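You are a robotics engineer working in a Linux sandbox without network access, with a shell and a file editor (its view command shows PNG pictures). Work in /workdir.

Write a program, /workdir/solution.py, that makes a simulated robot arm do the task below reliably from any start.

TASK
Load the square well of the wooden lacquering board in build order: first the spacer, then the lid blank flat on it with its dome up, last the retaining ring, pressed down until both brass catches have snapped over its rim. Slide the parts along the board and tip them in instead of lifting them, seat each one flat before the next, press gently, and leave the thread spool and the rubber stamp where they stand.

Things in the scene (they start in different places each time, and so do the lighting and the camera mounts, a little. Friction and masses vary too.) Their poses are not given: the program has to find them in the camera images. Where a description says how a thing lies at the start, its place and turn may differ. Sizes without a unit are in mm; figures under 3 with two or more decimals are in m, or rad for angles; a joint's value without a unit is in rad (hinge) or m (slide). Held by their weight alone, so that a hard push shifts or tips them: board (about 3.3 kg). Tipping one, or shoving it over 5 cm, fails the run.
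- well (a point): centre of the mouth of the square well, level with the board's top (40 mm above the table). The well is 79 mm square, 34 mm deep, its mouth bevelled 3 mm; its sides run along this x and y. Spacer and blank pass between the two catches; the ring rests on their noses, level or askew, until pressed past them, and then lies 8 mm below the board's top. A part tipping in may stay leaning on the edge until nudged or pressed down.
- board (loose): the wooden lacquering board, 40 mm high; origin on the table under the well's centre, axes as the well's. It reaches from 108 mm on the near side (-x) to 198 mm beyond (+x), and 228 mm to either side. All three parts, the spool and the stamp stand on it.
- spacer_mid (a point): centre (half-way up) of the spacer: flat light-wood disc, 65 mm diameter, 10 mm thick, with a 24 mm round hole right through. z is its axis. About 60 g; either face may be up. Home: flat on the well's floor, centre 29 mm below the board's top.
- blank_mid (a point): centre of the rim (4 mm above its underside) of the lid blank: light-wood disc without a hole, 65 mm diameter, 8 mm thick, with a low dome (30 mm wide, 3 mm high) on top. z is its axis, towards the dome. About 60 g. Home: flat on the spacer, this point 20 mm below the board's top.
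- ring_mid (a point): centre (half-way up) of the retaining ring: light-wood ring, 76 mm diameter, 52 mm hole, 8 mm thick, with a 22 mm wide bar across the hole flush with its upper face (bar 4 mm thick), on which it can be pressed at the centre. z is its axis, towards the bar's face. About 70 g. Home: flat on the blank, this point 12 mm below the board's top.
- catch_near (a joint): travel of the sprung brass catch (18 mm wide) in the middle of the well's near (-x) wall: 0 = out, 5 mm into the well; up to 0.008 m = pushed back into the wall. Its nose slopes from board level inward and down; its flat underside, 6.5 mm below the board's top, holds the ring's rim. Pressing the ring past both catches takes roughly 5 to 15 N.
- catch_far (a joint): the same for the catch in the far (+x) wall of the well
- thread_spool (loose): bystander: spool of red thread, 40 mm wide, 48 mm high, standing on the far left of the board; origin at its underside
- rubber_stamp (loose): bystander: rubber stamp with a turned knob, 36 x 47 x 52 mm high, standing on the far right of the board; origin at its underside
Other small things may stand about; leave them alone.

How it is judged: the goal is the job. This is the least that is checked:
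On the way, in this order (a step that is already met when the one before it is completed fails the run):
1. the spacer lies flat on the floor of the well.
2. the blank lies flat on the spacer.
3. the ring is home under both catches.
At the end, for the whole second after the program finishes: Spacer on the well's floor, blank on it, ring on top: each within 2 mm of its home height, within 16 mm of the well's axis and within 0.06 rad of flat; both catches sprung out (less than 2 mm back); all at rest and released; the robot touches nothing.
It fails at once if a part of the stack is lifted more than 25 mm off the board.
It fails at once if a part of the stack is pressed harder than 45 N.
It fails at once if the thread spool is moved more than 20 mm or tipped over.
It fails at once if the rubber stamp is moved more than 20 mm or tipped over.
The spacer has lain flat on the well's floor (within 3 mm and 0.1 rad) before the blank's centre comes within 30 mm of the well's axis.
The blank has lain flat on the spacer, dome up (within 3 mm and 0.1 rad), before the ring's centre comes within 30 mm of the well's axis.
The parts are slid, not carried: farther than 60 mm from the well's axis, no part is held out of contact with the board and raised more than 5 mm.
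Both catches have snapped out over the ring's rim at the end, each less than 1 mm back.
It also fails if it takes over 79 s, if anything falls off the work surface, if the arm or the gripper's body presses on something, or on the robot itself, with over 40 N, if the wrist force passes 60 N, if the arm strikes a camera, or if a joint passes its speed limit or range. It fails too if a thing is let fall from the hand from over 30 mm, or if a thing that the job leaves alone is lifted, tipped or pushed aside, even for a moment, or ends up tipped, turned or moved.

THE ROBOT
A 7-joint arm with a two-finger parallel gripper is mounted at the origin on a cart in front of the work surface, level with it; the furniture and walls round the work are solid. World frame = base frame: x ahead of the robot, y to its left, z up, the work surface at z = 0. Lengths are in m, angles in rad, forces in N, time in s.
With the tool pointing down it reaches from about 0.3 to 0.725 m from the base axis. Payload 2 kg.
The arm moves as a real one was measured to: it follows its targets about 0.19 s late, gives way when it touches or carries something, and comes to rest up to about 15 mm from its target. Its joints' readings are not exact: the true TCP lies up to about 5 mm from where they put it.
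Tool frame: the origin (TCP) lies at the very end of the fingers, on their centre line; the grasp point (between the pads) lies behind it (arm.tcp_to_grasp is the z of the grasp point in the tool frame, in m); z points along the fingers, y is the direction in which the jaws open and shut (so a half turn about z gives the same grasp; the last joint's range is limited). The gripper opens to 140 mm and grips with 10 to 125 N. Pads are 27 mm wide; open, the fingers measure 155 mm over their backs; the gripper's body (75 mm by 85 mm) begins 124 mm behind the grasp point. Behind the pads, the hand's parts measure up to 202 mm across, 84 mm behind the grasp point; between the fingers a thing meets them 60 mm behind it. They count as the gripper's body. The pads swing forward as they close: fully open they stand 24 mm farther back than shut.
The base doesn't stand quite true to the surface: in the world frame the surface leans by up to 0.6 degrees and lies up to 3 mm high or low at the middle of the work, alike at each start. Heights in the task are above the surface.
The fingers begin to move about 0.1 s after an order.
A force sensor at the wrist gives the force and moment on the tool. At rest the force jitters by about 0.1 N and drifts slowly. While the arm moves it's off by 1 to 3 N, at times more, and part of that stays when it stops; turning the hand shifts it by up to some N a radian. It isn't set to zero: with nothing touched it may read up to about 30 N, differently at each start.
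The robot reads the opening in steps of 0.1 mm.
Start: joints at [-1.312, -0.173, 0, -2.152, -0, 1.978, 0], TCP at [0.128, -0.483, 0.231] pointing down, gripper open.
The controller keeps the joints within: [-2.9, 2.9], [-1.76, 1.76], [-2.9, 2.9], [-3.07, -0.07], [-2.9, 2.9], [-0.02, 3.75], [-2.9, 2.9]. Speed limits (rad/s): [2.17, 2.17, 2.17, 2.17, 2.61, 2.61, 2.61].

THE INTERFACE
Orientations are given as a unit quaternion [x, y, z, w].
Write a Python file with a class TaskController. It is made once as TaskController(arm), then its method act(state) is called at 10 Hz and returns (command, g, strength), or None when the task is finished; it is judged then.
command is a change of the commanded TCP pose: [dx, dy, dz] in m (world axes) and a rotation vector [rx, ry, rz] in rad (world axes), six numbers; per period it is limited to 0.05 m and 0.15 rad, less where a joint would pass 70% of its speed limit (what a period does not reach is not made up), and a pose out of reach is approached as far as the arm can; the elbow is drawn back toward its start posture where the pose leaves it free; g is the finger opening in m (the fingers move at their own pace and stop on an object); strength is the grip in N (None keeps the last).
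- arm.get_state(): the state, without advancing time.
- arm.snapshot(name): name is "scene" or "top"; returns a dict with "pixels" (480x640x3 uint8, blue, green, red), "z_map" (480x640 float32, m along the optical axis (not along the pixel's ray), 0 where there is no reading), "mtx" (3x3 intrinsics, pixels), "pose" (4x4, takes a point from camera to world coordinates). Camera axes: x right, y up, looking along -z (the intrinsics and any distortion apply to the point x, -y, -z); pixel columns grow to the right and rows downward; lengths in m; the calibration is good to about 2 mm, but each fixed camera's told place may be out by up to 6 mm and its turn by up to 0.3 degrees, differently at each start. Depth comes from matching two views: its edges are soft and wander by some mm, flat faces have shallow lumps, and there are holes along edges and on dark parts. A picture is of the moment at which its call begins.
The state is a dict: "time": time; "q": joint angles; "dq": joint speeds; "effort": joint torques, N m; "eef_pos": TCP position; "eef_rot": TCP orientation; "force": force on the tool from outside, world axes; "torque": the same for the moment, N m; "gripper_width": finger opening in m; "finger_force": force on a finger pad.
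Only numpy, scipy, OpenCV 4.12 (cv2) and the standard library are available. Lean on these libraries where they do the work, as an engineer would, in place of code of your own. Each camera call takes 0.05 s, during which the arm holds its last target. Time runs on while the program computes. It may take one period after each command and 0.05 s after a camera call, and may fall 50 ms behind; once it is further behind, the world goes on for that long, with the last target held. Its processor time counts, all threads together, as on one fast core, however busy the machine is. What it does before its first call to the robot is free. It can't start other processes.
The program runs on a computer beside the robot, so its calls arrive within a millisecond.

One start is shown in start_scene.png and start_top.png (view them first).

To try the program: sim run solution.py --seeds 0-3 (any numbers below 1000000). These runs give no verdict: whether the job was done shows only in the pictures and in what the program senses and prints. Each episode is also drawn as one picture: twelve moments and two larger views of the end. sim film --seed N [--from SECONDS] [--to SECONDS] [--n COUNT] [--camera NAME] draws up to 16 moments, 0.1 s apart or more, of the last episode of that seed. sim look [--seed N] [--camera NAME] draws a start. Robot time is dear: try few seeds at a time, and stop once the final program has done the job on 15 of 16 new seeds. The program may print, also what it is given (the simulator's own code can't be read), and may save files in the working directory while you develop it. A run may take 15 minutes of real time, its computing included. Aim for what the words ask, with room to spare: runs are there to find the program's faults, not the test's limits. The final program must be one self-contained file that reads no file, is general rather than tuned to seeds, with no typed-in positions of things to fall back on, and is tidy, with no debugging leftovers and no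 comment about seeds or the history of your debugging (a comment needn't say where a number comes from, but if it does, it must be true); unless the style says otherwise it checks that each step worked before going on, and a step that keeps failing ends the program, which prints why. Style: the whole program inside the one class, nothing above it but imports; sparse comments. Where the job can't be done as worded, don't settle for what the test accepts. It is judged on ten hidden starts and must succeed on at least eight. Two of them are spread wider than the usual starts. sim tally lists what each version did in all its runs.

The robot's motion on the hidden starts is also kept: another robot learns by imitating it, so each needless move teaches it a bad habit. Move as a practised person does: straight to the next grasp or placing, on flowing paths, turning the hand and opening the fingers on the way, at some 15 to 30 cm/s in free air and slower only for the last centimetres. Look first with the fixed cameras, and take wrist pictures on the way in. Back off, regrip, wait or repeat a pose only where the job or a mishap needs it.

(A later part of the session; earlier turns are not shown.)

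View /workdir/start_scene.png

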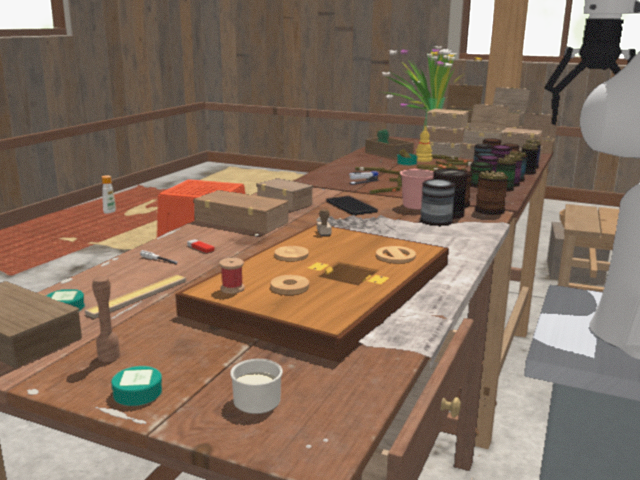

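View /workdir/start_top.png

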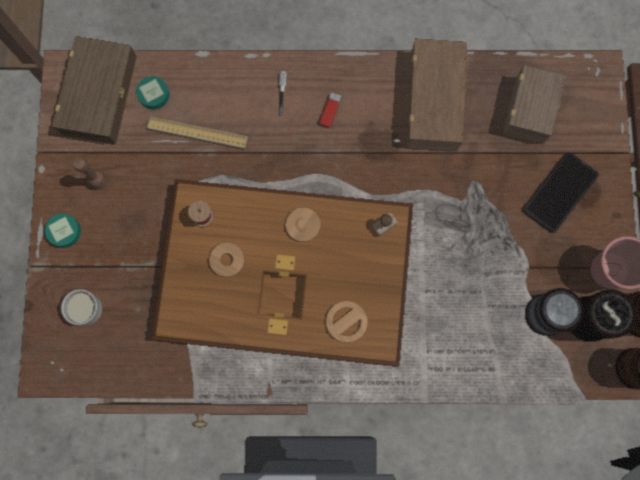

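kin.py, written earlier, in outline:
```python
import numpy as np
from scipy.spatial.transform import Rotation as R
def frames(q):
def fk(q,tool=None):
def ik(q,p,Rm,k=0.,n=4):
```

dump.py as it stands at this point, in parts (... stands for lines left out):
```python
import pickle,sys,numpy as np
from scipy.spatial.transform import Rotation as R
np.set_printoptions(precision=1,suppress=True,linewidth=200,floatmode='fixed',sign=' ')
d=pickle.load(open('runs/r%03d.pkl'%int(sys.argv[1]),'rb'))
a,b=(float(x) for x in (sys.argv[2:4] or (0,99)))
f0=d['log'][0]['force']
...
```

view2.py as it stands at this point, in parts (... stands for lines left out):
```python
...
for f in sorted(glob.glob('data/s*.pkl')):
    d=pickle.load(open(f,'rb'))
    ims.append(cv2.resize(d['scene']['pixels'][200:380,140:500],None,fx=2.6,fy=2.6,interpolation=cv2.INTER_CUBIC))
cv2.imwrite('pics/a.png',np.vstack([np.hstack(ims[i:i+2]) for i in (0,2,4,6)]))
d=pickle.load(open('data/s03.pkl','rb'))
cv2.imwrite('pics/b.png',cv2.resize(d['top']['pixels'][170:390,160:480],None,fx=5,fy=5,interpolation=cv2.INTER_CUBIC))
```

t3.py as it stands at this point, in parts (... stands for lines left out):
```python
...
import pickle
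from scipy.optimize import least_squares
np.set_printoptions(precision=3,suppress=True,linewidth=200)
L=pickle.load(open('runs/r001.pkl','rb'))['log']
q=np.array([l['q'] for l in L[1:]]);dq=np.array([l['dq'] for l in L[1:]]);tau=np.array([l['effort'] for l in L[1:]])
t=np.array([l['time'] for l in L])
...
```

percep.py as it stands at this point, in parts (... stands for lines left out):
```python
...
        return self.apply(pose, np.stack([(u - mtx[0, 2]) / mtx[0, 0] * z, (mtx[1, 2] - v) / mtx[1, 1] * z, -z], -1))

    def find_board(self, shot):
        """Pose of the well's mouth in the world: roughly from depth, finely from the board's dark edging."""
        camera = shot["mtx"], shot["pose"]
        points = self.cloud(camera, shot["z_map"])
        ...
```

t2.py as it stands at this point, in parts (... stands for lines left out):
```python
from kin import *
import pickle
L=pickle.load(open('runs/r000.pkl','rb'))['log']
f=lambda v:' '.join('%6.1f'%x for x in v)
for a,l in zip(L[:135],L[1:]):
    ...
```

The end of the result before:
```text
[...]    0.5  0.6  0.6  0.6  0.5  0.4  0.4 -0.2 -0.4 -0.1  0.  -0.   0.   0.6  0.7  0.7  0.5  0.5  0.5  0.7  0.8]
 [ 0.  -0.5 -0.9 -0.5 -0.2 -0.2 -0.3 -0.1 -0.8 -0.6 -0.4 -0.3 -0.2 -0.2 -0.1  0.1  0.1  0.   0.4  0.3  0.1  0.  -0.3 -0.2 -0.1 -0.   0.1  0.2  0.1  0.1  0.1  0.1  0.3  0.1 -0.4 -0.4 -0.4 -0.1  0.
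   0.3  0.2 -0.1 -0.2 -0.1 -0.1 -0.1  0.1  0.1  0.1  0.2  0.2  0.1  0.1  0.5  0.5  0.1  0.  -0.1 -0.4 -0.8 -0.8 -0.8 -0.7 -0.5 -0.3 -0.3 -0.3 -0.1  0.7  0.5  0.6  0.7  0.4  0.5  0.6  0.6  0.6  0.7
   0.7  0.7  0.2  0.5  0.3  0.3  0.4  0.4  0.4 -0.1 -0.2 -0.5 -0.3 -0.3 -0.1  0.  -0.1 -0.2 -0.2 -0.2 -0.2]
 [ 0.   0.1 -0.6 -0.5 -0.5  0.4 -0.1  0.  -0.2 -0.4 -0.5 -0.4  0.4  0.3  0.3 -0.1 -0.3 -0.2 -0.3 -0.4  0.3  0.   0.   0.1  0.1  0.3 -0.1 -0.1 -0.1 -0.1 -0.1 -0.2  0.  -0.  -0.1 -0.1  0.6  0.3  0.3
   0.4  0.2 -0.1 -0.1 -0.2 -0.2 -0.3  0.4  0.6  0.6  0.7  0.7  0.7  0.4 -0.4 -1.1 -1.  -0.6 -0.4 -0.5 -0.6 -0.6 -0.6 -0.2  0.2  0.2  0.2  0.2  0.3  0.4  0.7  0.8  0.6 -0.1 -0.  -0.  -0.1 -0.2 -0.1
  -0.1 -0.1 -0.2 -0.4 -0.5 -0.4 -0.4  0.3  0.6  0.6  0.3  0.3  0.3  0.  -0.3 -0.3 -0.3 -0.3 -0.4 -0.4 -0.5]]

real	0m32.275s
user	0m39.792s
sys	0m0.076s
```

```bash
cd /workdir; cat > shots.py <<'E'
import pickle,sys,numpy as np,cv2
from percep import P
p=P()
d=pickle.load(open('runs/r%03d.pkl'%int(sys.argv[1]),'rb'));ims=[]
a,b=(float(x) for x in (sys.argv[2:4] or (0,99)))
for name,tag,st,s in d['shots']:
    if tag=='start' or not a<=st['time']<=b: continue
    cam=s['mtx'],s['pose']
    c=p.project(cam,np.array(st['eef_pos']) if name=='scene' and tag!='end' else d['board'][:3,3])
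    im=cv2.getRectSubPix(s['pixels'],(120,80),tuple(np.round(c)+[-.5,-.5]));im=cv2.resize(im,None,fx=4,fy=4,interpolation=cv2.INTER_CUBIC)
    cv2.putText(im,'%.1f %s'%(st['time'],tag),(4,16),0,.6,(255,255,255),2);ims.append(im)
ims+=[ims[0]*0]*(-len(ims)%4)
cv2.imwrite('pics/a.png',np.vstack([np.hstack(ims[i:i+4]) for i in range(0,len(ims),4)]))
E
python3 shots.py 0 0 22; sim film --seed 0 --from 5.2 --to 6.7 --n 16
```

View /workdir/pics/a.png

```text
picture: /workdir/pics/part_0_0.png
```

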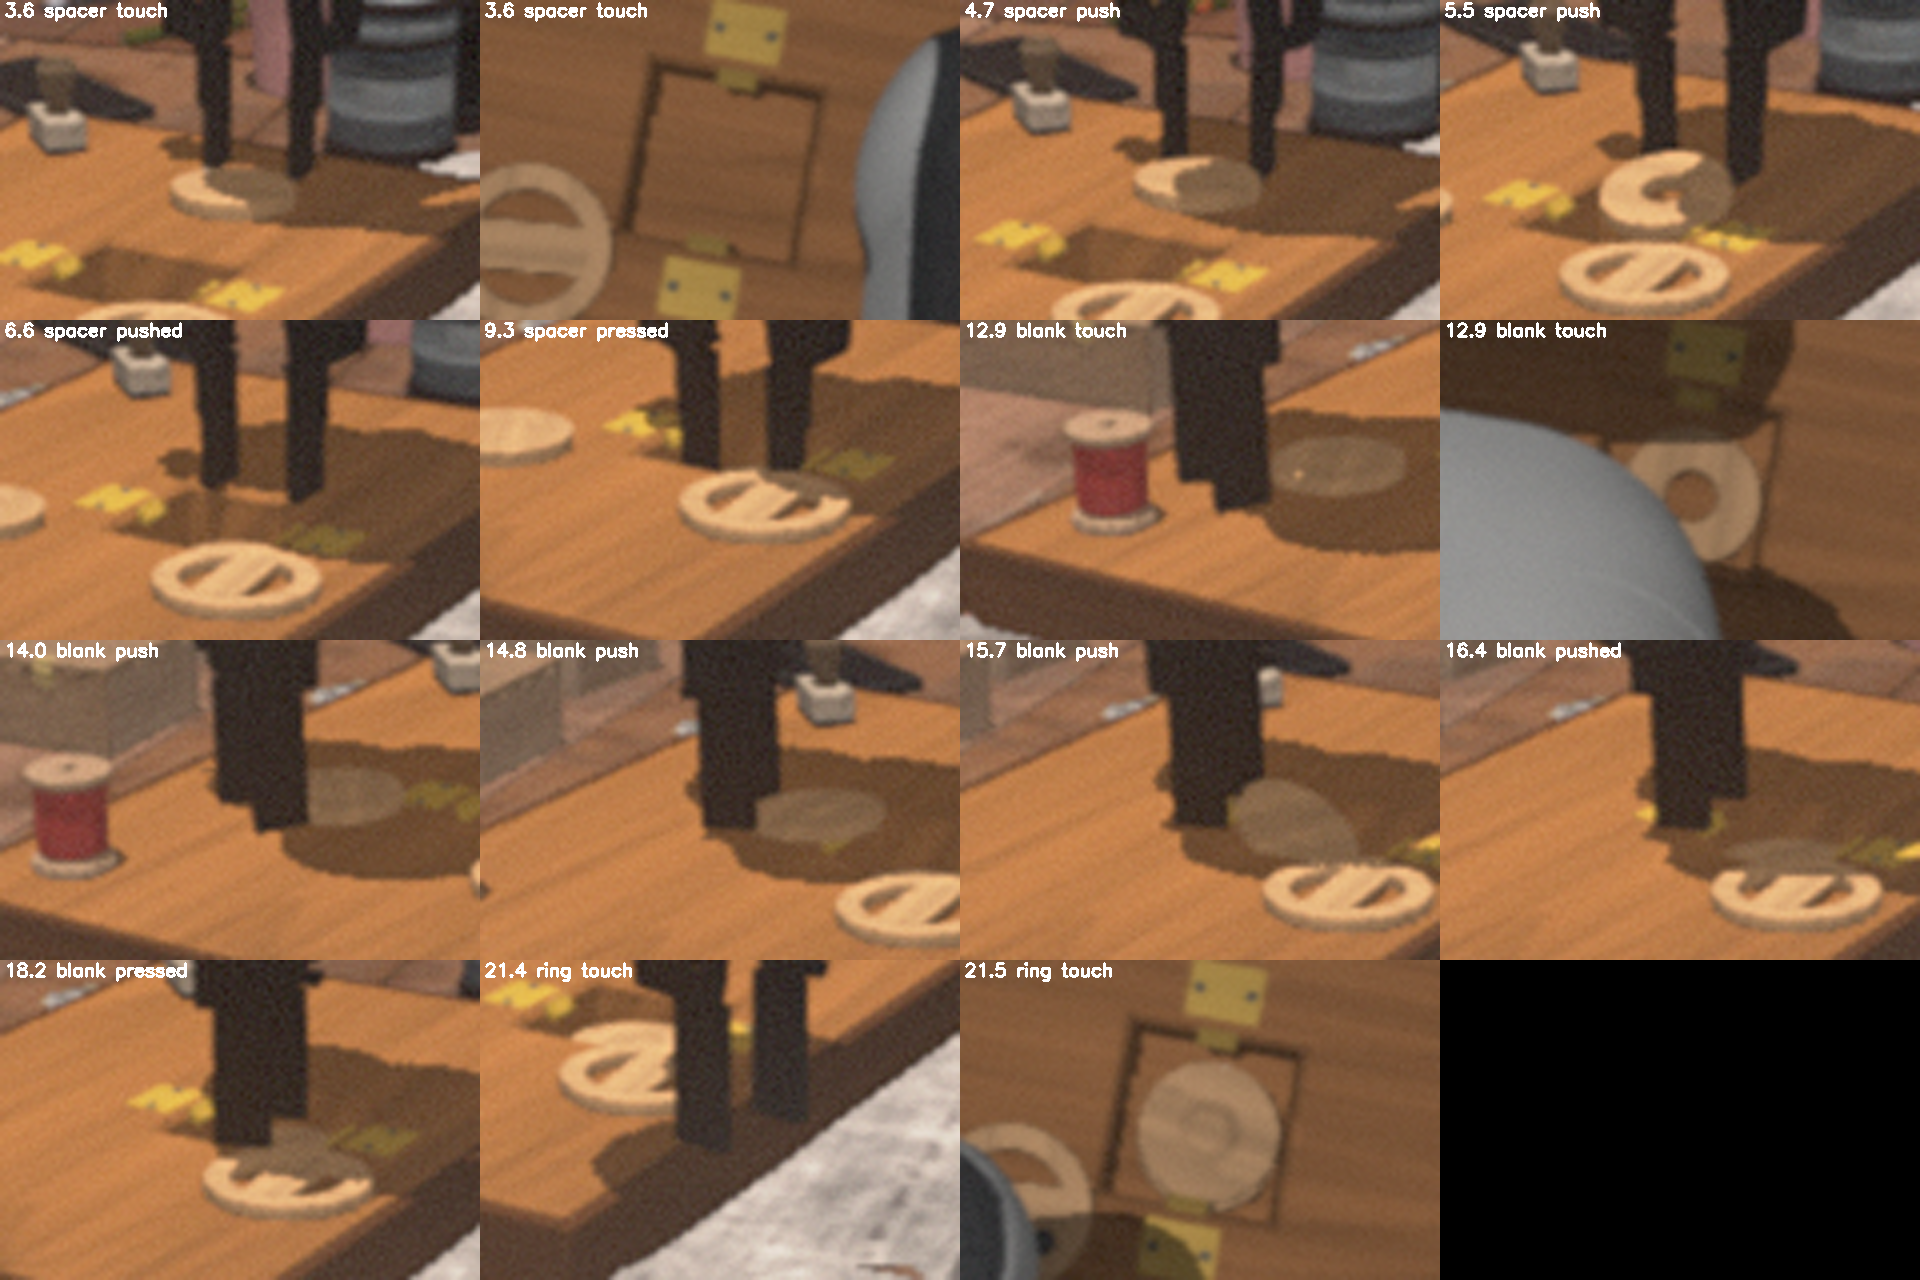

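```bash
cd /workdir; cat > t4.py <<'E'
from kin import *
import pickle
from scipy.optimize import nnls
np.set_printoptions(precision=2,suppress=True,linewidth=200)
L=pickle.load(open('runs/r001.pkl','rb'))['log']
X=[];Y=[]
for l in L[::5]:
    F=frames(l['q']);z=F[:,:3,2];c=[]
    for k,p in [(2,F[2,:3,3]),(4,F[4,:3,3]),(6,F[6,:3,3]+F[6,:3,2]*.107)]:
        J=np.cross(z,p-F[:,:3,3]).T;J[:,k+1:]=0;c.append((J.T@J).ravel())
    c+=[np.diag(e).ravel() for e in np.eye(7)]
    X.append(np.array(c).T);Y.append((dyn(l['q'])[0]-np.eye(7)*.08).ravel())
X=np.vstack(X);Y=np.hstack(Y);p=nnls(X,Y)[0];print(p,np.abs(X@p-Y).max());print(Y[-49:].reshape(7,7))
E
python3 t4.py
cat > solution.py <<'E'
import itertools

import cv2
import numpy as np
from scipy import ndimage
from scipy.optimize import least_squares
from scipy.spatial.transform import Rotation


class TaskController:
    """Slides each part to the well between two fingertips, tips it in and presses it home.

    Hand poses are (x, y, z, yaw) in the board's frame, whose origin is the middle of the well's mouth.
    """

    class Failed(Exception):
        pass

    # Radius, thickness, and height of the middle of the top face at home.
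    PARTS = {"spacer": (0.0325, 0.010, -0.024), "blank": (0.0325, 0.008, -0.013), "ring": (0.038, 0.008, -0.008)}
    BOARD_MID = np.array([0.045, 0.0])
    BOARD_HALF = np.array([0.153, 0.228])
    BOARD_HEIGHT = 0.04
    EDGING = 0.008
    MOUTH = 0.0425

    FORK = 0.040
    PAD_WIDTH, PAD_THICKNESS = 0.027, 0.0075
    SKIM = 0.0025
    STANDOFF = 0.014

    PERIOD = 0.1
    CELL = 0.003
    MAP_X, MAP_Y = np.arange(-0.45, 0.40, CELL), np.arange(-0.70, 0.45, CELL)

    # Arm model: links (a, d, alpha), impedance gains and joint friction, fitted to its motion in free air.
    LINKS = ((0, 0.333, 0), (0, 0, -np.pi / 2), (0, 0.316, np.pi / 2), (0.0825, 0, np.pi / 2),
             (-0.0825, 0.384, -np.pi / 2), (0, 0, np.pi / 2), (0.088, 0, np.pi / 2))
    FLANGE, TOOL = 0.107, 0.3509
    STIFFNESS = np.diag([400.0] * 3 + [15.0] * 3), np.diag([40.0, 30, 50, 25, 35, 25, 10])
    DAMPING = np.diag([35.0] * 3 + [2.1] * 3), np.diag([5.8, 7.2, 5.1, 5.3, 3.0, 1.9, 1.1])
    FRICTION_FORWARD = np.array([0.74, 0.54, 0.52, 0.58, 1.04, 0.60, 0.40])
    FRICTION_BACKWARD = np.array([0.69, 1.55, 0.94, 1.12, 0.79, 0.98, 0.32])
    LAG = 0.23

    def __init__(self, arm):
        self.arm = arm
        self.steps = self.job()

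    def act(self, state):
        self.state = state
        return next(self.steps, None)

    # ---- The job ----

    def job(self):
        try:
            self.survey()
            self.start_servo()
            for name, route in zip(self.PARTS, self.plan_routes(list(self.PARTS))):
                yield from self.load(name, route)
            yield from self.withdraw()
            print("Spacer, blank and ring are seated.")
        except self.Failed as failure:
            print("Stopped:", failure)

    def load(self, name, route):
        yield from self.land(route[0])
        yield from self.slide(name, route)
        height = yield from self.press(name)
        print(name, "height", height * 1e3)
        del self.loose[name]

    def land(self, spot):
        """Fly to spot, sight the fingertips on the way down and feel for the board."""
        self.opening = self.FORK
        self.doubt += np.eye(3) * 0.001 ** 2
        sighted = False
        above = spot + [0, 0, 0.002 + 1.5 * np.sqrt(self.doubt[2, 2]), 0]
        for goal in self.pace(self.flight(above), 0.28, end=0.025):
            if not sighted and self.fingertip()[2] < 0.045 and np.linalg.norm((self.fingertip() - spot[:3])[:2]) < 0.02:
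                sighted = self.sight_fingers()
            yield self.servo(goal)
        zero = self.state["force"][2]
        while self.state["force"][2] - zero < 2.5:
            if self.fingertip()[2] < -0.012:
                raise self.Failed("the fingers did not find the board")
            if not sighted:
                sighted = self.sight_fingers()
            yield self.servo(self.goal - [0, 0, 0.002, 0], feeling=True)
        self.learn(np.array([[0.0, 0.0, 1.0]]), -self.fingertip()[2:], np.array([[0.0002 ** 2]]))
        self.rest_on_contact()

    def slide(self, name, route):
        """Push the part along its route and over the edge; the fingers shut as it tips."""
        route = route + [0, 0, self.SKIM, 0]
        ahead = np.linalg.norm(self.cradled(name, route), axis=1)
        speed = np.clip(ahead - 0.01, 0.05, 0.15)
        speed[:8] = 0.06
        for i, goal in enumerate(self.pace(route, speed, turn=0.9, end=0.0 if name == "ring" else 0.04)):
            left = np.linalg.norm(self.cradled(name, goal))
            if left < 0.02 and name != "ring":
                self.opening = 0.0
            elif i % 5 == 2 and left > 0.05:
                self.sight_fingers(name)
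            yield self.servo(goal)

    def press(self, name):
        """Press on the middle of the part in the well; returns the height at which the fingers stop."""
        home = self.PARTS[name][2]
        ring = name == "ring"
        self.opening = 0.0
        start = self.goal
        end = np.array([0, 0, 0.006 if ring else home + 0.006, start[3]])
        if ring:
            corners = [start, start + [0, 0, 0.022, 0], end + [0, 0, 0.02, 0], end]
        else:
            corners = [start, start * [0.1, 0.1, 1, 1], end * [1, 1, 0, 1], end]
        zero = self.state["force"][2]
        for goal in self.pace(self.bezier(np.array(corners), 40), 0.09, end=0.025):
            if self.state["force"][2] - zero > 5:
                break
            yield self.servo(goal)
        else:
            zero = self.state["force"][2]
        while self.state["force"][2] - zero < (16 if ring else 3) and self.fingertip()[2] > home - 0.005:
            yield self.servo(self.goal - [0, 0, 0.003 if ring else 0.002, 0], feeling=True)
        self.rest_on_contact()
        return self.fingertip()[2]

    def withdraw(self):
        for goal in self.pace(np.linspace(self.goal, self.goal * [1, 1, 0, 1] + [0, 0, 0.08, 0], 30), 0.2):
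            yield self.servo(goal)
        for _ in range(2):
            yield self.servo(self.goal)

    # ---- Planning ----

    def setback(self, name):
        """How far the TCP is behind the centre of a part that sits between the fingertips."""
        return np.sqrt(self.PARTS[name][0] ** 2 - (self.FORK / 2) ** 2) + self.PAD_WIDTH / 2

    def cradled(self, name, poses):
        facing = self.unit(poses[..., 3])
        facing = facing * self.facing[name]
        return poses[..., :2] + self.setback(name) * facing

    def plan_routes(self, names):
        """Hand paths for the parts, each with the half turn of the hand that keeps the last joint in range."""
        routes = [self.plan_route(name, names[i + 1:]) for i, name in enumerate(names)]
        options = []
        for route in routes:
            world = self.apply(self.board, route[:, :3])
            wrist = np.arctan2(world[:, 1], world[:, 0]) - route[:, 3] - np.arctan2(self.board[1, 0], self.board[0, 0])
            options.append([(k, 20 * max(0, np.abs(wrist - k * np.pi).max() - 2.4)) for k in range(-3, 4)])

        def cost(choice):
            yaw, total = self.goal[3], 0.0
            for route, (k, penalty) in zip(routes, choice):
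                total += abs(route[0, 3] + k * np.pi - yaw) + penalty
                yaw = route[-1, 3] + k * np.pi
            return total

        choice = min(itertools.product(*options), key=cost)
        self.facing = {name: (-1.0) ** k for name, (k, _) in zip(names, choice)}
        return [route + [0, 0, 0, k * np.pi] for route, (k, _) in zip(routes, choice)]

    def plan_route(self, name, waiting):
        """The shortest gentle curve that meets a side of the well squarely and clears everything else."""
        radius, start = self.PARTS[name][0], self.loose[name]
        curves = []
        for inward in self.unit(np.array(self.SIDES[name]) * np.pi / 2):
            entry = -(self.MOUTH + 0.01) * inward
            span = np.linalg.norm(entry - start)
            bearing = np.arctan2(*(entry - start)[::-1])
            curves += [[start, start + lead * span * out, entry - tail * span * inward, entry]
                       for out in self.unit(bearing + np.radians(np.arange(-90, 91, 10)))
                       for lead in (0.3, 0.55) for tail in (0.2, 0.35, 0.6)]
        curves = np.array(curves)
        centre, tangent = self.bezier(curves, 30), self.bezier(np.diff(curves, axis=1), 30)
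        heading = np.unwrap(np.arctan2(tangent[..., 1], tangent[..., 0]))
        length = np.linalg.norm(np.diff(centre, axis=1), axis=-1)
        turn = np.abs(np.diff(heading))
        cost = (length + 0.02 * turn + 0.0004 * turn ** 2 / (length + 1e-5)).sum(1)

        centre = np.concatenate([centre[:, :1] - self.STANDOFF * self.unit(heading[:, :1]), centre], 1)
        heading = np.concatenate([heading[:, :1], heading], 1)
        tcp = centre - self.setback(name) * self.unit(heading)
        corners = np.stack([tcp + along * self.PAD_WIDTH / 2 * self.unit(heading)
                            + side * (self.FORK / 2 + self.PAD_THICKNESS) * self.unit(heading + np.pi / 2)
                            for along in (-1, 0, 1) for side in (-1, 1)])
        room = np.minimum(self.look_up(self.clearance, centre[:, 1:]).min(1) - radius,
                          self.look_up(self.clearance, corners).min((0, 2))) - 0.006
        for other in waiting:
            at, size = self.loose[other], self.PARTS[other][0]
            room = np.minimum(room, np.linalg.norm(centre[:, 1:] - at, axis=-1).min(1) - radius - size)
            room = np.minimum(room, np.linalg.norm(corners - at, axis=-1).min((0, 2)) - size)
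        footing = self.inset(corners[:, :, 0]).max(0)
        reach = np.linalg.norm(self.apply(self.board, self.at_height(tcp, 0.0))[..., :2], axis=-1)
        for shortfall in (0.014 - room, 0.016 - footing, 0.025 - self.inset(centre[:, 1:]).min(1),
                          self.MOUTH + 0.01 - np.abs(centre[:, 1:]).max(-1).min(1),
                          reach.max(1) - 0.725, 0.31 - reach.min(1)):
            cost += 8 * np.maximum(shortfall, 0)
        best = cost.argmin()
        self.info = dict(cost=cost[best], room=room[best], footing=footing[best], reach=reach[best].max())
        if room[best] < -0.004:
            raise self.Failed(f"there is no clear way to slide the {name} to the well")
        path = np.column_stack([tcp[best], np.zeros(len(tcp[best])), heading[best]])
        last = np.r_[-(self.setback(name) + self.STOP[name]) * self.unit(path[-1, 3]), 0, path[-1, 3]]
        return np.vstack([np.linspace(path[0], path[1], 8), path[2:-1], np.linspace(path[-1], last, 16)])

    SIDES = dict(spacer=(0, 1, 2, 3), blank=(0, 1, 2, 3), ring=(0, 1, 2, 3))
    STOP = dict(spacer=0.0, blank=0.0, ring=0.001)

    def flight(self, end):
        """The lowest arc to end that leaves and arrives vertically and clears what stands in between."""
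        start = self.goal
        leave = np.r_[start[:2], max(start[2], 0.008), start[3]]
        arrive = np.r_[end[:2], max(end[2], 0.016), end[3]]
        for top in np.arange(0.06, 0.35, 0.015):
            arc = self.bezier(np.array([leave, np.r_[leave[:2], max(top, leave[2]), leave[3]],
                                        np.r_[arrive[:2], top, arrive[3]], arrive]), 80)
            under_way = np.minimum(*(np.linalg.norm(arc[:, :2] - p[:2], axis=1) for p in (leave, arrive))) > 0.01
            if (arc[:, 2] > self.look_up(self.headroom, arc[:, :2]))[under_way].all():
                break
        path = np.vstack([np.linspace(start, leave, 10), arc, np.linspace(arrive, end, 6)])
        return path

    def pace(self, path, speed, turn=1.3, end=0.0, accel=0.55):
        """Goals, one per period, that run along path from the present speed within the given limits."""
        speed = np.broadcast_to(speed, len(path))
        keep = np.r_[True, np.abs(np.diff(path, axis=0)).max(1) > 1e-6]
        path, speed = path[keep], speed[keep]
        step = np.diff(path, axis=0) * [1, 1, 1, 0.1]
        length = np.linalg.norm(step, axis=1)
        heading = step / length[:, None]
        bend = np.linalg.norm(np.diff(heading, axis=0), axis=1) / (length[1:] + length[:-1]) * 2
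        spin = np.abs(heading[1:, 3]) / 0.1
        limit = np.minimum(speed[1:-1], np.minimum(turn / (spin + 1e-6), np.sqrt(accel / (bend + 1e-6))))
        present = (self.goal - self.trail[-2][1:]) * [1, 1, 1, 0.1] @ heading[0] / self.PERIOD
        v = np.r_[max(present, 0.0), np.maximum(limit, 0.03), end]
        for i in range(1, len(v)):
            v[i] = min(v[i], np.sqrt(v[i - 1] ** 2 + 2 * accel * length[i - 1]))
        for i in range(len(v) - 2, -1, -1):
            v[i] = min(v[i], np.sqrt(v[i + 1] ** 2 + 2 * accel * length[i]))
        times = np.r_[0, np.cumsum(2 * length / (v[1:] + v[:-1]))]
        ticks = np.linspace(0, times[-1], max(1, round(times[-1] / self.PERIOD)) + 1)[1:]
        return np.column_stack([np.interp(ticks, times, column) for column in path.T])

    # ---- Arm control ----

    def start_servo(self):
        self.state = self.arm.get_state()
        self.sent = np.array(self.state["eef_pos"]), Rotation.from_quat(self.state["eef_rot"])
        self.offset, self.used_offset, self.trim = np.zeros(3), np.zeros(3), np.zeros(3)
        self.doubt = np.diag([0.005, 0.005, 0.004]) ** 2
        self.opening = self.FORK
        across = self.board[:3, :3].T @ self.sent[1].apply([1, 0, 0])
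        self.hold(np.r_[self.fingertip(), np.arctan2(across[1], across[0])])

    def hold(self, pose):
        self.goal = pose
        self.trail = [np.r_[self.state["time"] - age * self.PERIOD, pose] for age in (4, 3, 2, 1)]

    def rest_on_contact(self):
        self.used_offset[2] = self.offset[2]
        self.hold(np.r_[self.goal[:2], self.fingertip()[2], self.goal[3]])

    def fingertip(self, state=None):
        """Best estimate of where the fingertips really are."""
        return self.apply(np.linalg.inv(self.board), np.asarray((state or self.state)["eef_pos"])) + self.offset

    def learn(self, rows, misfit, noise):
        """Kalman update of the offset between the fingertips' reported and true places."""
        gain = self.doubt @ rows.T @ np.linalg.inv(rows @ self.doubt @ rows.T + noise)
        self.offset = self.offset + gain @ misfit
        self.doubt = self.doubt - gain @ rows @ self.doubt

    def servo(self, goal, feeling=False):
        """The command that takes the hand to goal; while feeling for a surface, height is left to give way."""
        now = self.state["time"]
        self.goal = goal
        self.used_offset += np.clip(0.5 * (self.offset - self.used_offset), -0.003, 0.003)
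        self.trail = self.trail[-6:] + [np.r_[now, goal]]
        self.shifts = getattr(self, "shifts", [np.zeros(3)] * 8)[-7:] + [self.used_offset.copy()]
        trail = np.array(self.trail)
        trail[:, 1:4] -= self.shifts[-len(trail):]
        due = np.array([np.interp(now - self.LAG, trail[:, 0], column) for column in trail.T[1:4]])
        error = np.clip(due - (self.fingertip() - self.offset), -0.004, 0.004)
        if feeling:
            error[2] = 0.0
        self.trim += self.KI * error
        self.error = error

        before, pose, after = trail[-3:, 1:]
        axes = self.board[:3, :3]
        speed, accel = (after - before) / (2 * self.PERIOD), (after - 2 * pose + before) / self.PERIOD ** 2
        lead = self.lead(*(np.r_[axes @ v[:3], axes[:, 2] * v[3]] for v in (speed, accel)))
        position = self.apply(self.board, pose[:3] + self.trim + self.KP * error) + lead[:3]
        turn = Rotation.from_rotvec(lead[3:]) * Rotation.from_matrix(axes) * Rotation.from_euler("xz", [np.pi, pose[3]])
        move = np.r_[position - self.sent[0], (turn * self.sent[1].inv()).as_rotvec()]
        move /= max(1.0, np.linalg.norm(move[:3]) / 0.045, np.linalg.norm(move[3:]) / 0.145)
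        self.sent = self.sent[0] + move[:3], Rotation.from_rotvec(move[3:]) * self.sent[1]
        return move, self.opening, 20.0

    KI, KP, SOFT = 0.2, 0.3, 0.012

    def lead(self, speed, accel):
        """How far the target must be ahead of the hand to overcome inertia, damping and joint friction."""
        dq = np.asarray(self.state["dq"])
        frame, frames = np.eye(4), []
        for (a, d, alpha), angle in zip(self.LINKS, self.state["q"] + dq * self.PERIOD):
            frame = frame @ self.pose([alpha, 0, 0], [a, 0, 0]) @ self.pose([0, 0, angle], [0, 0, d])
            frames.append(frame)
        axes, origins = np.array(frames)[:, :3, 2], np.array(frames)[:, :3, 3]

        def jacobian(point, joints=7):
            return np.hstack([np.cross(axes, point - origins), axes]).T * (np.arange(7) < joints)

        flange, tool = (jacobian(origins[6] + length * axes[6]) for length in (self.FLANGE, self.TOOL))
        lumps = (5.6, jacobian(origins[2], 3)[:3]), (2.0, jacobian(origins[4], 5)[:3]), (2.8, flange[:3])
        inertia = sum(mass * j.T @ j for mass, j in lumps) + 0.03 * np.eye(7)
        stiffness, damping = (flange.T @ hand @ flange + joint for hand, joint in (self.STIFFNESS, self.DAMPING))
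        inverse = np.linalg.pinv(tool)
        rate = dq + inverse @ (speed - tool @ dq)
        slip = np.tanh(rate / self.SOFT)
        friction = slip * np.where(slip > 0, self.FRICTION_FORWARD, self.FRICTION_BACKWARD)
        return tool @ np.linalg.solve(stiffness, inertia @ inverse @ accel + damping @ rate + friction)

    # ---- Perception ----

    def survey(self):
        """Find the board, the parts and the obstacles from above, then align the side camera with them."""
        top, side = self.arm.snapshot("top"), self.arm.snapshot("scene")
        points = self.cloud(top)
        self.board = self.find_board(top, points)
        to_board = np.linalg.inv(self.board)
        self.board[2, 3] = self.BOARD_HEIGHT
        self.top_camera = top["mtx"], to_board @ top["pose"]
        image = top["pixels"].astype(np.float32)
        self.loose = self.find_parts(image)
        self.map_obstacles(image, self.apply(to_board, points))
        self.side_camera = self.align((side["mtx"], to_board @ side["pose"]), side["pixels"].astype(np.float32))

    def cloud(self, shot):
        mtx, depth = shot["mtx"], cv2.medianBlur(shot["z_map"], 3)
        v, u = np.mgrid[:depth.shape[0], :depth.shape[1]]
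        rays = np.stack([(u - mtx[0, 2]) / mtx[0, 0], (mtx[1, 2] - v) / mtx[1, 1], -np.ones(u.shape)], -1)
        return self.apply(shot["pose"], rays * np.where(depth > 0, depth, np.nan)[..., None])

    def find_board(self, shot, points):
        """Pose of the well's mouth in the world: roughly from depth, finely from the board's dark edging."""
        camera, cell = (shot["mtx"], shot["pose"]), 0.006
        xy = self.grid(np.arange(0.0, 1.1, cell), np.arange(-0.7, 0.7, cell))
        level = (np.abs(points[..., 2] - self.BOARD_HEIGHT - 0.003) < 0.017).astype(np.float32)
        level = self.sample(level, self.project(camera, self.at_height(xy, self.BOARD_HEIGHT)))
        span = np.arange(-50, 51) * cell
        x, y = self.grid(span, span).T.swapaxes(1, 2)
        outside = np.maximum(np.abs(x) - self.BOARD_HALF[0], np.abs(y) - self.BOARD_HALF[1])
        shape = np.where(outside < 0, 1.0, -1.0 * (outside < 0.025)).astype(np.float32)
        shape[np.maximum(np.abs(x + self.BOARD_MID[0]), np.abs(y)) < self.MOUTH] = -3
        matches = []
        for degrees in range(-60, 61, 3):
            turned = cv2.warpAffine(shape, cv2.getRotationMatrix2D((50, 50), degrees, 1), shape.shape)
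            _, score, _, (j, i) = cv2.minMaxLoc(cv2.matchTemplate(level, turned, cv2.TM_CCORR))
            matches.append((score / (shape > 0).sum(), np.radians(degrees), *xy[i + 50, j + 50]))
        score, yaw, x, y = max(matches)
        if score < 0.6:
            raise self.Failed("the board is not in view")
        board = self.pose([0, 0, yaw], [x, y, self.BOARD_HEIGHT]) @ self.pose([0, 0, 0], [*-self.BOARD_MID, 0])

        local = self.apply(np.linalg.inv(board), points[::3, ::3].reshape(-1, 3))
        local = local[(self.inset(local[:, :2]) > 0.02) & (np.abs(local[:, 2]) < 0.025)]
        slope_x, slope_y, rise = self.robust_fit(self.at_height(local[:, :2], 1.0), local[:, 2], 0.002)
        board = board @ self.pose([slope_y, -slope_x, 0], [0, 0, rise])

        warmth = shot["pixels"].astype(np.float32) @ np.float32([-0.3, 0, 1])
        along = np.tile(np.linspace(-0.9, 0.9, 40), 4)[:, None]
        normal = np.repeat(self.unit(np.arange(4) * np.pi / 2), 40, 0)
        edge = (normal + along * normal[:, ::-1]) * (self.BOARD_HALF - self.EDGING) + self.BOARD_MID
        rows = np.column_stack([normal, edge[:, 0] * normal[:, 1] - edge[:, 1] * normal[:, 0], np.abs(normal)])
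        for reach in (0.018, 0.005):
            steps = np.arange(-reach, reach, 0.00025)
            probes = self.at_height(edge[:, None] + steps[:, None] * normal[:, None], 0.0)
            profile = self.sample(warmth, self.project(camera, self.apply(board, probes)))
            found = steps[ndimage.gaussian_filter(profile, (0.7, 5), order=(0, 1), mode="nearest").argmin(1)]
            x, y, yaw = self.robust_fit(rows, found, 0.0005)[:3]
            board = board @ self.pose([0, 0, yaw], [x, y, 0])
        return board

    def pale_map(self, image):
        """Map, from above, of what on the board is paler than its wood."""
        xy = self.grid(self.MAP_X, self.MAP_Y)
        blue = self.sample(image[..., 0], self.project(self.top_camera, self.at_height(xy, 0.008)))
        on_board = self.inset(xy) > 0.005
        return xy, (np.clip((blue / np.median(blue[on_board]) - 1.15) / 0.35, 0, 1) * on_board).astype(np.float32)

    def find_parts(self, image):
        xy, pale = self.pale_map(image)
        span = np.arange(-15, 16) * self.CELL
        distance = np.linalg.norm(self.grid(span, span), axis=-1)

        def mean(inner, outer):
            band = (distance >= inner) & (distance < outer)
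            return cv2.filter2D(pale, -1, band / band.sum())

        core, body = mean(0, 0.009), mean(0.014, 0.024)
        disc = np.minimum(body, mean(0.027, 0.031)) - mean(0.035, 0.038)
        scores = {"spacer": np.minimum(disc, 1 - core), "blank": np.minimum(disc, core),
                  "ring": np.minimum(mean(0.028, 0.036) - mean(0.041, 0.045), 2 * (1 - body))}
        parts = {}
        for name, score in scores.items():
            best = np.unravel_index(score.argmax(), score.shape)
            if score[best] < 0.55:
                raise self.Failed(f"the {name} is not in view")
            centre = self.locate(self.top_camera, image, name, xy[best], 0.003)
            parts[name] = xy[best] if centre is None else centre
        return parts

    def map_obstacles(self, image, points):
        """Maps of the distance to things that must be left alone and of the height needed to pass over."""
        xy, pale = self.pale_map(image)
        points = points[np.isfinite(points[..., 2]) & (points[..., 2] > 0.02)]
        own = self.apply(self.board, points)[:, :2]
        points = points[(np.linalg.norm(own, axis=1) > 0.25) & (np.linalg.norm(own - self.state["eef_pos"][:2], axis=1) > 0.15)]
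        height = np.zeros(pale.shape, np.float32)
        cells = np.round((points[:, :2] - xy[0, 0]) / self.CELL).astype(int)
        inside = ((cells >= 0) & (cells < height.shape)).all(1)
        np.maximum.at(height, tuple(cells[inside].T), points[inside, 2])
        others = (pale > 0.8) & (np.abs(xy).max(-1) > 0.08)
        for name, centre in self.loose.items():
            others &= np.linalg.norm(xy - centre, axis=-1) > self.PARTS[name][0] + 0.006
        others = ndimage.binary_opening(others) | (height > 0)
        self.clearance = cv2.distanceTransform((~others).astype(np.uint8), cv2.DIST_L2, 5) * self.CELL
        finger, knuckle = (ndimage.maximum_filter(height, round(width / self.CELL)) for width in (0.085, 0.2))
        self.headroom = np.maximum(np.maximum(finger, 0.008) + 0.014, knuckle - 0.07)

    def align(self, camera, image):
        """Correct the side camera's pose so that it sees the parts where the top camera does."""
        mtx, pose = camera
        known, seen = [], []
        for name, centre in self.loose.items():
            found = self.locate(camera, image, name, centre, 0.048)
            if found is not None:
                known.append([*centre, self.PARTS[name][1] / 2])
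                seen.append(self.project(camera, np.r_[found, self.PARTS[name][1] / 2]))
        if not known:
            raise self.Failed("the side camera sees none of the parts")

        def corrected(p):
            return mtx, pose @ self.pose(p[:3] * 0.005, p[3:] * 0.006)

        def misfit(p):
            return np.r_[(self.project(corrected(p), np.array(known)) - seen).ravel() / 0.2, p]

        fit = least_squares(misfit, np.zeros(6))
        self.info = fit.fun
        return corrected(fit.x)

    def outline(self, camera, name, centres, rays):
        """Image points of the silhouette of a part lying at each of the centres."""
        radius, thickness, _ = self.PARTS[name]
        far_side = rays @ (camera[1][:2, 3] - np.reshape(centres, (-1, 2)).mean(0)) < 0
        return self.project(camera, self.at_height(centres[..., None, :] + radius * rays, thickness * far_side))

    def locate(self, camera, image, name, guess, reach):
        """Centre of a part lying on the board near guess, or None."""
        paleness = (image[..., 0] + 5) / (image[..., 2] + 5)
        rays = self.unit(np.arange(72) * np.pi / 36)
        base = self.project(camera, self.at_height(guess + self.PARTS[name][0] * rays, 0.0))
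        normal = (np.roll(base, 1, 0) - np.roll(base, -1, 0))[:, ::-1] * [1, -1]
        normal *= np.sign(np.sum(normal * (base - base.mean(0)))) / np.linalg.norm(normal, axis=1, keepdims=True)
        span = np.arange(-reach, reach + 1e-6, 0.003)
        centres = guess + self.grid(span, span).reshape(-1, 2)
        rims = self.outline(camera, name, centres, rays)
        inner, outer = self.sample(paleness, rims - 2 * normal), self.sample(paleness, rims + 2 * normal)
        centre = centres[(np.clip(inner - outer, 0, 0.12) * (inner < 0.75)).sum(1).argmax()]
        for _ in range(3):
            rim, *moved = self.outline(camera, name, centre + 0.001 * np.eye(3, 2, -1), rays)
            shift, inner, outer = self.edges(paleness, rim, normal)
            good = (inner - outer > 0.06) & (inner < 0.75)
            if good.sum() < 30:
                return None
            rows = np.column_stack([np.sum((m - rim) * normal, 1) for m in moved] + [np.ones(len(rim))])
            centre = centre + 0.001 * self.robust_fit(rows[good], shift[good], 0.3)[:2]
        return centre

    def edges(self, channel, points, normal):
        """How far along the normals the edges lie from the points, and the levels on their two sides."""
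        steps = np.linspace(-2.5, 2.5, 21)
        profile = self.sample(channel, points[:, None] + steps[:, None] * normal[:, None])
        inner, outer = profile[:, :3].mean(1), profile[:, -3:].mean(1)
        share = np.clip((profile - outer[:, None]) / (inner - outer + 1e-6)[:, None], 0, 1)
        return (share.mean(1) - 0.5) * 5.25, inner, outer

    def finger_outline(self, state, tip):
        """Points and outward normals of the two fingertips' silhouette in the side camera."""
        axes = self.board[:3, :3].T @ Rotation.from_quat(state["eef_rot"]).as_matrix()
        box = np.array(list(itertools.product((-self.PAD_WIDTH / 2, self.PAD_WIDTH / 2),
                                              state["gripper_width"] / 2 + np.array([0, self.PAD_THICKNESS]), (0, -0.03))))
        hulls = [cv2.convexHull(self.project(self.side_camera, tip + (box * [1, side, 1]) @ axes.T).astype(np.float32))[:, 0]
                 for side in (1, -1)]
        points, normals = [], []
        for hull, other in (hulls, hulls[::-1]):
            for a, b in zip(hull, np.roll(hull, -1, 0)):
                length = np.linalg.norm(b - a)
                normal = (b - a)[::-1] * [1, -1] / length
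                for s in np.arange(1.5, length - 1.4, 1.0 if normal[1] > 0.5 else 2.0):
                    point = a + (b - a) * s / length
                    if normal[1] > -0.4 and all(cv2.pointPolygonTest(other, tuple(map(float, point + k * normal)), True) < -1
                                                for k in (0, 3)):
                        points.append(point)
                        normals.append(normal)
        return np.array(points), np.array(normals)

    def sight_fingers(self, pushing=None):
        """Refine the hand's offset from a side picture of the black fingertips; True if they were seen."""
        state = self.arm.get_state()
        red = self.arm.snapshot("scene")["pixels"][..., 2].astype(np.float32)
        tip = self.fingertip(state)
        points, normal = self.finger_outline(state, tip)
        pixel, *moved = self.project(self.side_camera, tip + 0.001 * np.eye(4, 3, -1))
        rows = (np.array(moved) - pixel).T / 0.001
        spread = rows @ self.doubt @ rows.T + np.eye(2) * 0.5 ** 2

        shown = np.ones(len(points), bool)
        for name, centre in self.loose.items():
            if name == pushing:
                centre = self.cradled(name, np.r_[tip, self.trail[-2][4]])
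            if np.linalg.norm(centre - self.side_camera[1][:2, 3]) < np.linalg.norm(tip[:2] - self.side_camera[1][:2, 3]):
                rim = self.outline(self.side_camera, name, centre, self.unit(np.arange(24) * np.pi / 12))
                hull = cv2.convexHull(rim.astype(np.float32))
                shown &= [cv2.pointPolygonTest(hull, tuple(map(float, p)), True) < -3 for p in points]
        points, normal = points[shown], normal[shown]
        if len(points) < 10:
            return False

        shifts = self.grid(np.arange(-12, 12.1, 0.5), np.arange(-12, 12.1, 0.5)).reshape(-1, 2)
        shifts = shifts[np.sum(shifts @ np.linalg.inv(spread) * shifts, 1) < 3.5 ** 2]
        inner, outer = (self.sample(red, points + shifts[:, None] + k * normal) for k in (-1.5, 1.5))
        shift = shifts[(np.clip(np.log((outer + 1) / (inner + 1)), 0, 0.7) * (inner < self.BLACK)).sum(1).argmax()]
        for _ in range(2):
            found, inner, outer = self.edges(red, points + shift, normal)
            good = (inner < self.BLACK) & (outer > 1.4 * inner + 5) & (np.abs(found) < 1.5)
            if good.mean() < 0.6:
                self.info = ("unseen", good.mean())
                return False
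            shift = shift + self.robust_fit(np.vstack([normal[good], 0.1 * np.eye(2)]), np.r_[found[good], 0, 0], 0.3)
        noise = np.linalg.inv(normal[good].T @ normal[good] / 0.5 ** 2 + 1e-3 * np.eye(2)) + np.eye(2) * 0.25 ** 2
        if good[normal[:, 1] > 0.5].sum() < 4:
            noise[1, 1] = 1e4
        self.info = dict(shift=shift, good=good.mean(), n=len(good), down=good[normal[:, 1] > 0.5].sum(), inner=np.median(inner), side=np.median(found[good & (normal[:, 1] < 0.5)]))
        self.drawn = points + shift, good
        self.learn(rows, shift, noise)
        return True

    BLACK = 85

    # ---- Geometry ----

    def inset(self, xy):
        """How far points lie inside the board's edge."""
        return (self.BOARD_HALF - np.abs(xy - self.BOARD_MID)).min(-1)

    def look_up(self, chart, xy):
        cells = np.round((xy - [self.MAP_X[0], self.MAP_Y[0]]) / self.CELL).astype(int)
        cells = np.clip(cells, 0, np.array(chart.shape) - 1)
        return chart[cells[..., 0], cells[..., 1]]

    @staticmethod
    def robust_fit(rows, values, scale):
        start = np.linalg.lstsq(rows, values, rcond=None)[0]
        return least_squares(lambda p: rows @ p - values, start, lambda p: rows.copy(), loss="soft_l1", f_scale=scale,
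                             ftol=1e-4).x

    @staticmethod
    def bezier(corners, count):
        t, degree = np.linspace(0, 1, count)[:, None], corners.shape[-2] - 1
        k = np.arange(degree + 1)
        return np.where((k > 0) & (k < degree), degree, 1) * t ** k * (1 - t) ** (degree - k) @ corners

    @staticmethod
    def unit(angle):
        return np.stack([np.cos(angle), np.sin(angle)], -1)

    @staticmethod
    def grid(xs, ys):
        return np.stack(np.meshgrid(xs, ys, indexing="ij"), -1)

    @staticmethod
    def at_height(xy, z):
        return np.concatenate([xy, np.broadcast_to(z, xy.shape[:-1])[..., None]], -1)

    @staticmethod
    def pose(rotvec, shift):
        matrix = np.eye(4)
        matrix[:3, :3], matrix[:3, 3] = cv2.Rodrigues(np.array(rotvec, float))[0], shift
        return matrix

    @staticmethod
    def apply(pose, points):
        return points @ pose[:3, :3].T + pose[:3, 3]

    @staticmethod
    def project(camera, points):
        mtx, pose = camera
        c = (points - pose[:3, 3]) @ pose[:3, :3]
        return np.stack([mtx[0, 2] - mtx[0, 0] * c[..., 0] / c[..., 2],
                         mtx[1, 2] + mtx[1, 1] * c[..., 1] / c[..., 2]], -1)

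    @staticmethod
    def sample(image, pixels):
        return cv2.remap(image, pixels.astype(np.float32), None, cv2.INTER_LINEAR, borderMode=cv2.BORDER_REPLICATE)
E
cat > t5.py <<'E'
import pickle,numpy as np,cv2,time,sys
from solution import TaskController as T
np.set_printoptions(precision=2,suppress=True,linewidth=200)
d=pickle.load(open('runs/r000.pkl','rb'))
class A:
    def snapshot(s,n): return s.sh[n]
    def get_state(s): return s.st
a=A();a.sh={n:s for n,t,st,s in d['shots'][:2]};a.st=d['shots'][0][2]
c=T(a);c.state=a.st;t=time.process_time();c.survey();print(time.process_time()-t,c.info,c.board[:3,3],c.loose);c.start_servo()
ims=[]
for n,tag,st,s in d['shots'][2:]:
    if n!='scene' or st['time']>23: continue
    a.sh['scene']=s;a.st=st;c.start_servo();keep=c.loose;c.loose={} if 'touch' not in tag else {tag.split()[0]:keep[tag.split()[0]]}
    t=time.process_time();ok=c.sight_fingers();t=time.process_time()-t;c.loose=keep
    c.learn(np.array([[0,0,1.]]),np.array([-.001-c.offset[2]+.0012]),np.array([[1e-8]]))
    print(tag,round(t,3),c.offset*1e3,c.info)
    if ok:
        p,g=c.drawn;o=np.round(p.mean(0))-[35,30];im=cv2.resize(s['pixels'][int(o[1]):int(o[1])+60,int(o[0]):int(o[0])+70],None,fx=7,fy=7,interpolation=cv2.INTER_CUBIC)
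        for q,k in zip(p,g): cv2.circle(im,tuple(int(x) for x in (q-o+.5)*7),2,(0,255,0) if k else (255,0,255),-1)
        ims.append(im)
ims+=[ims[0]*0]*(-len(ims)%4)
cv2.imwrite('pics/a.png',np.vstack([np.hstack(ims[i:i+4]) for i in range(0,len(ims),4)]))
E
python3 t5.py
```

View /workdir/pics/a.png

```text
[3.85 2.82 3.11 0.06 0.23 0.04 0.   0.06 0.05 0.03] 0.08057933639622362
[[ 2.69 -0.01  2.04  0.01  0.09 -0.   -0.01]
 [-0.01  3.15  0.   -1.58 -0.03 -0.21 -0.  ]
 [ 2.04  0.    1.68  0.    0.09 -0.   -0.01]
 [ 0.01 -1.58  0.    1.22  0.03  0.23 -0.  ]
 [ 0.09 -0.03  0.09  0.03  0.07  0.    0.  ]
 [-0.   -0.21 -0.    0.23  0.    0.11 -0.  ]
 [-0.01 -0.   -0.01 -0.    0.   -0.    0.03]]
0.2019714159999999 [ 0.45 -0.18 -0.2  -0.2  -0.28  0.34  0.72  0.43 -0.51 -1.33  0.03  0.63] [ 0.48 -0.08  0.04] {'spacer': array([ 0.01, -0.12]), 'blank': array([0.1 , 0.06]), 'ring': array([-0.06,  0.08])}
spacer touch 0.003 [1.19 0.63 0.2 ] {'shift': array([-0.63,  0.43]), 'good': np.float64(1.0), 'n': 23, 'down': np.int64(3), 'inner': np.float32(48.0625), 'side': np.float32(-0.22823039)}
spacer push 0.004 [ 5.59 -8.62  0.21] {'shift': array([-0.39, -1.91]), 'good': np.float64(0.96875), 'n': 32, 'down': np.int64(8), 'inner': np.float32(48.02523), 'side': np.float32(-0.3091846)}
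spacer push 0.004 [  8.97 -14.38   0.22] {'shift': array([-0.46, -3.25]), 'good': np.float64(0.8888888888888888), 'n': 36, 'down': np.int64(8), 'inner': np.float32(50.71061), 'side': np.float32(-0.24290834)}
spacer pushed 0.003 [-0.62  2.98  0.2 ] {'shift': array([-0.48,  0.45]), 'good': np.float64(1.0), 'n': 36, 'down': np.int64(12), 'inner': np.float32(51.773273), 'side': np.float32(-0.21328166)}
spacer pressed 0.004 [ 16.93 -27.22   0.23] {'shift': array([-0.41, -6.64]), 'good': np.float64(0.8421052631578947), 'n': 38, 'down': np.int64(9), 'inner': np.float32(55.97982), 'side': np.float32(-0.1958866)}
blank touch 0.004 [-1.26  3.07  0.2 ] {'shift': array([-0.47,  0.55]), 'good': np.float64(0.9142857142857143), 'n': 35, 'down': np.int64(16), 'inner': np.float32(53.179688), 'side': np.float32(-0.2640586)}
blank push 0.004 [0.04 2.86 0.2 ] {'shift': array([-0.9 ,  0.37]), 'good': np.float64(0.9117647058823529), 'n': 34, 'down': np.int64(16), 'inner': np.float32(53.558434), 'side': np.float32(-0.18161818)}
blank push 0.003 [-0.09  2.76  0.2 ] {'shift': array([-0.74,  0.35]), 'good': np.float64(0.9333333333333333), 'n': 30, 'down': np.int64(14), 'inner': np.float32(55.197594), 'side': np.float32(0.045688994)}
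blank push 0.003 [-0.06  3.21  0.2 ] {'shift': array([-0.86,  0.43]), 'good': np.float64(0.8064516129032258), 'n': 31, 'down': np.int64(12), 'inner': np.float32(56.259766), 'side': np.float32(-0.039577894)}
blank pushed 0.003 [-0.13  2.75  0.2 ] {'shift': array([-0.69,  0.36]), 'good': np.float64(0.9375), 'n': 32, 'down': np.int64(16), 'inner': np.float32(56.04004), 'side': np.float32(-0.04261068)}
blank pressed 0.004 [-1.01  4.41  0.2 ] {'shift': array([-0.72,  0.74]), 'good': np.float64(0.9411764705882353), 'n': 34, 'down': np.int64(16), 'inner': np.float32(55.04557), 'side': np.float32(0.033364154)}
ring touch 0.003 [0.  0.  0.2] ('unseen', np.float64(0.34))
ring push 0.005 [1.15 2.53 0.2 ] {'shift': array([-1.28,  0.24]), 'good': np.float64(1.0), 'n': 48, 'down': np.int64(20), 'inner': np.float32(55.111168), 'side': np.float32(-0.45378628)}
```

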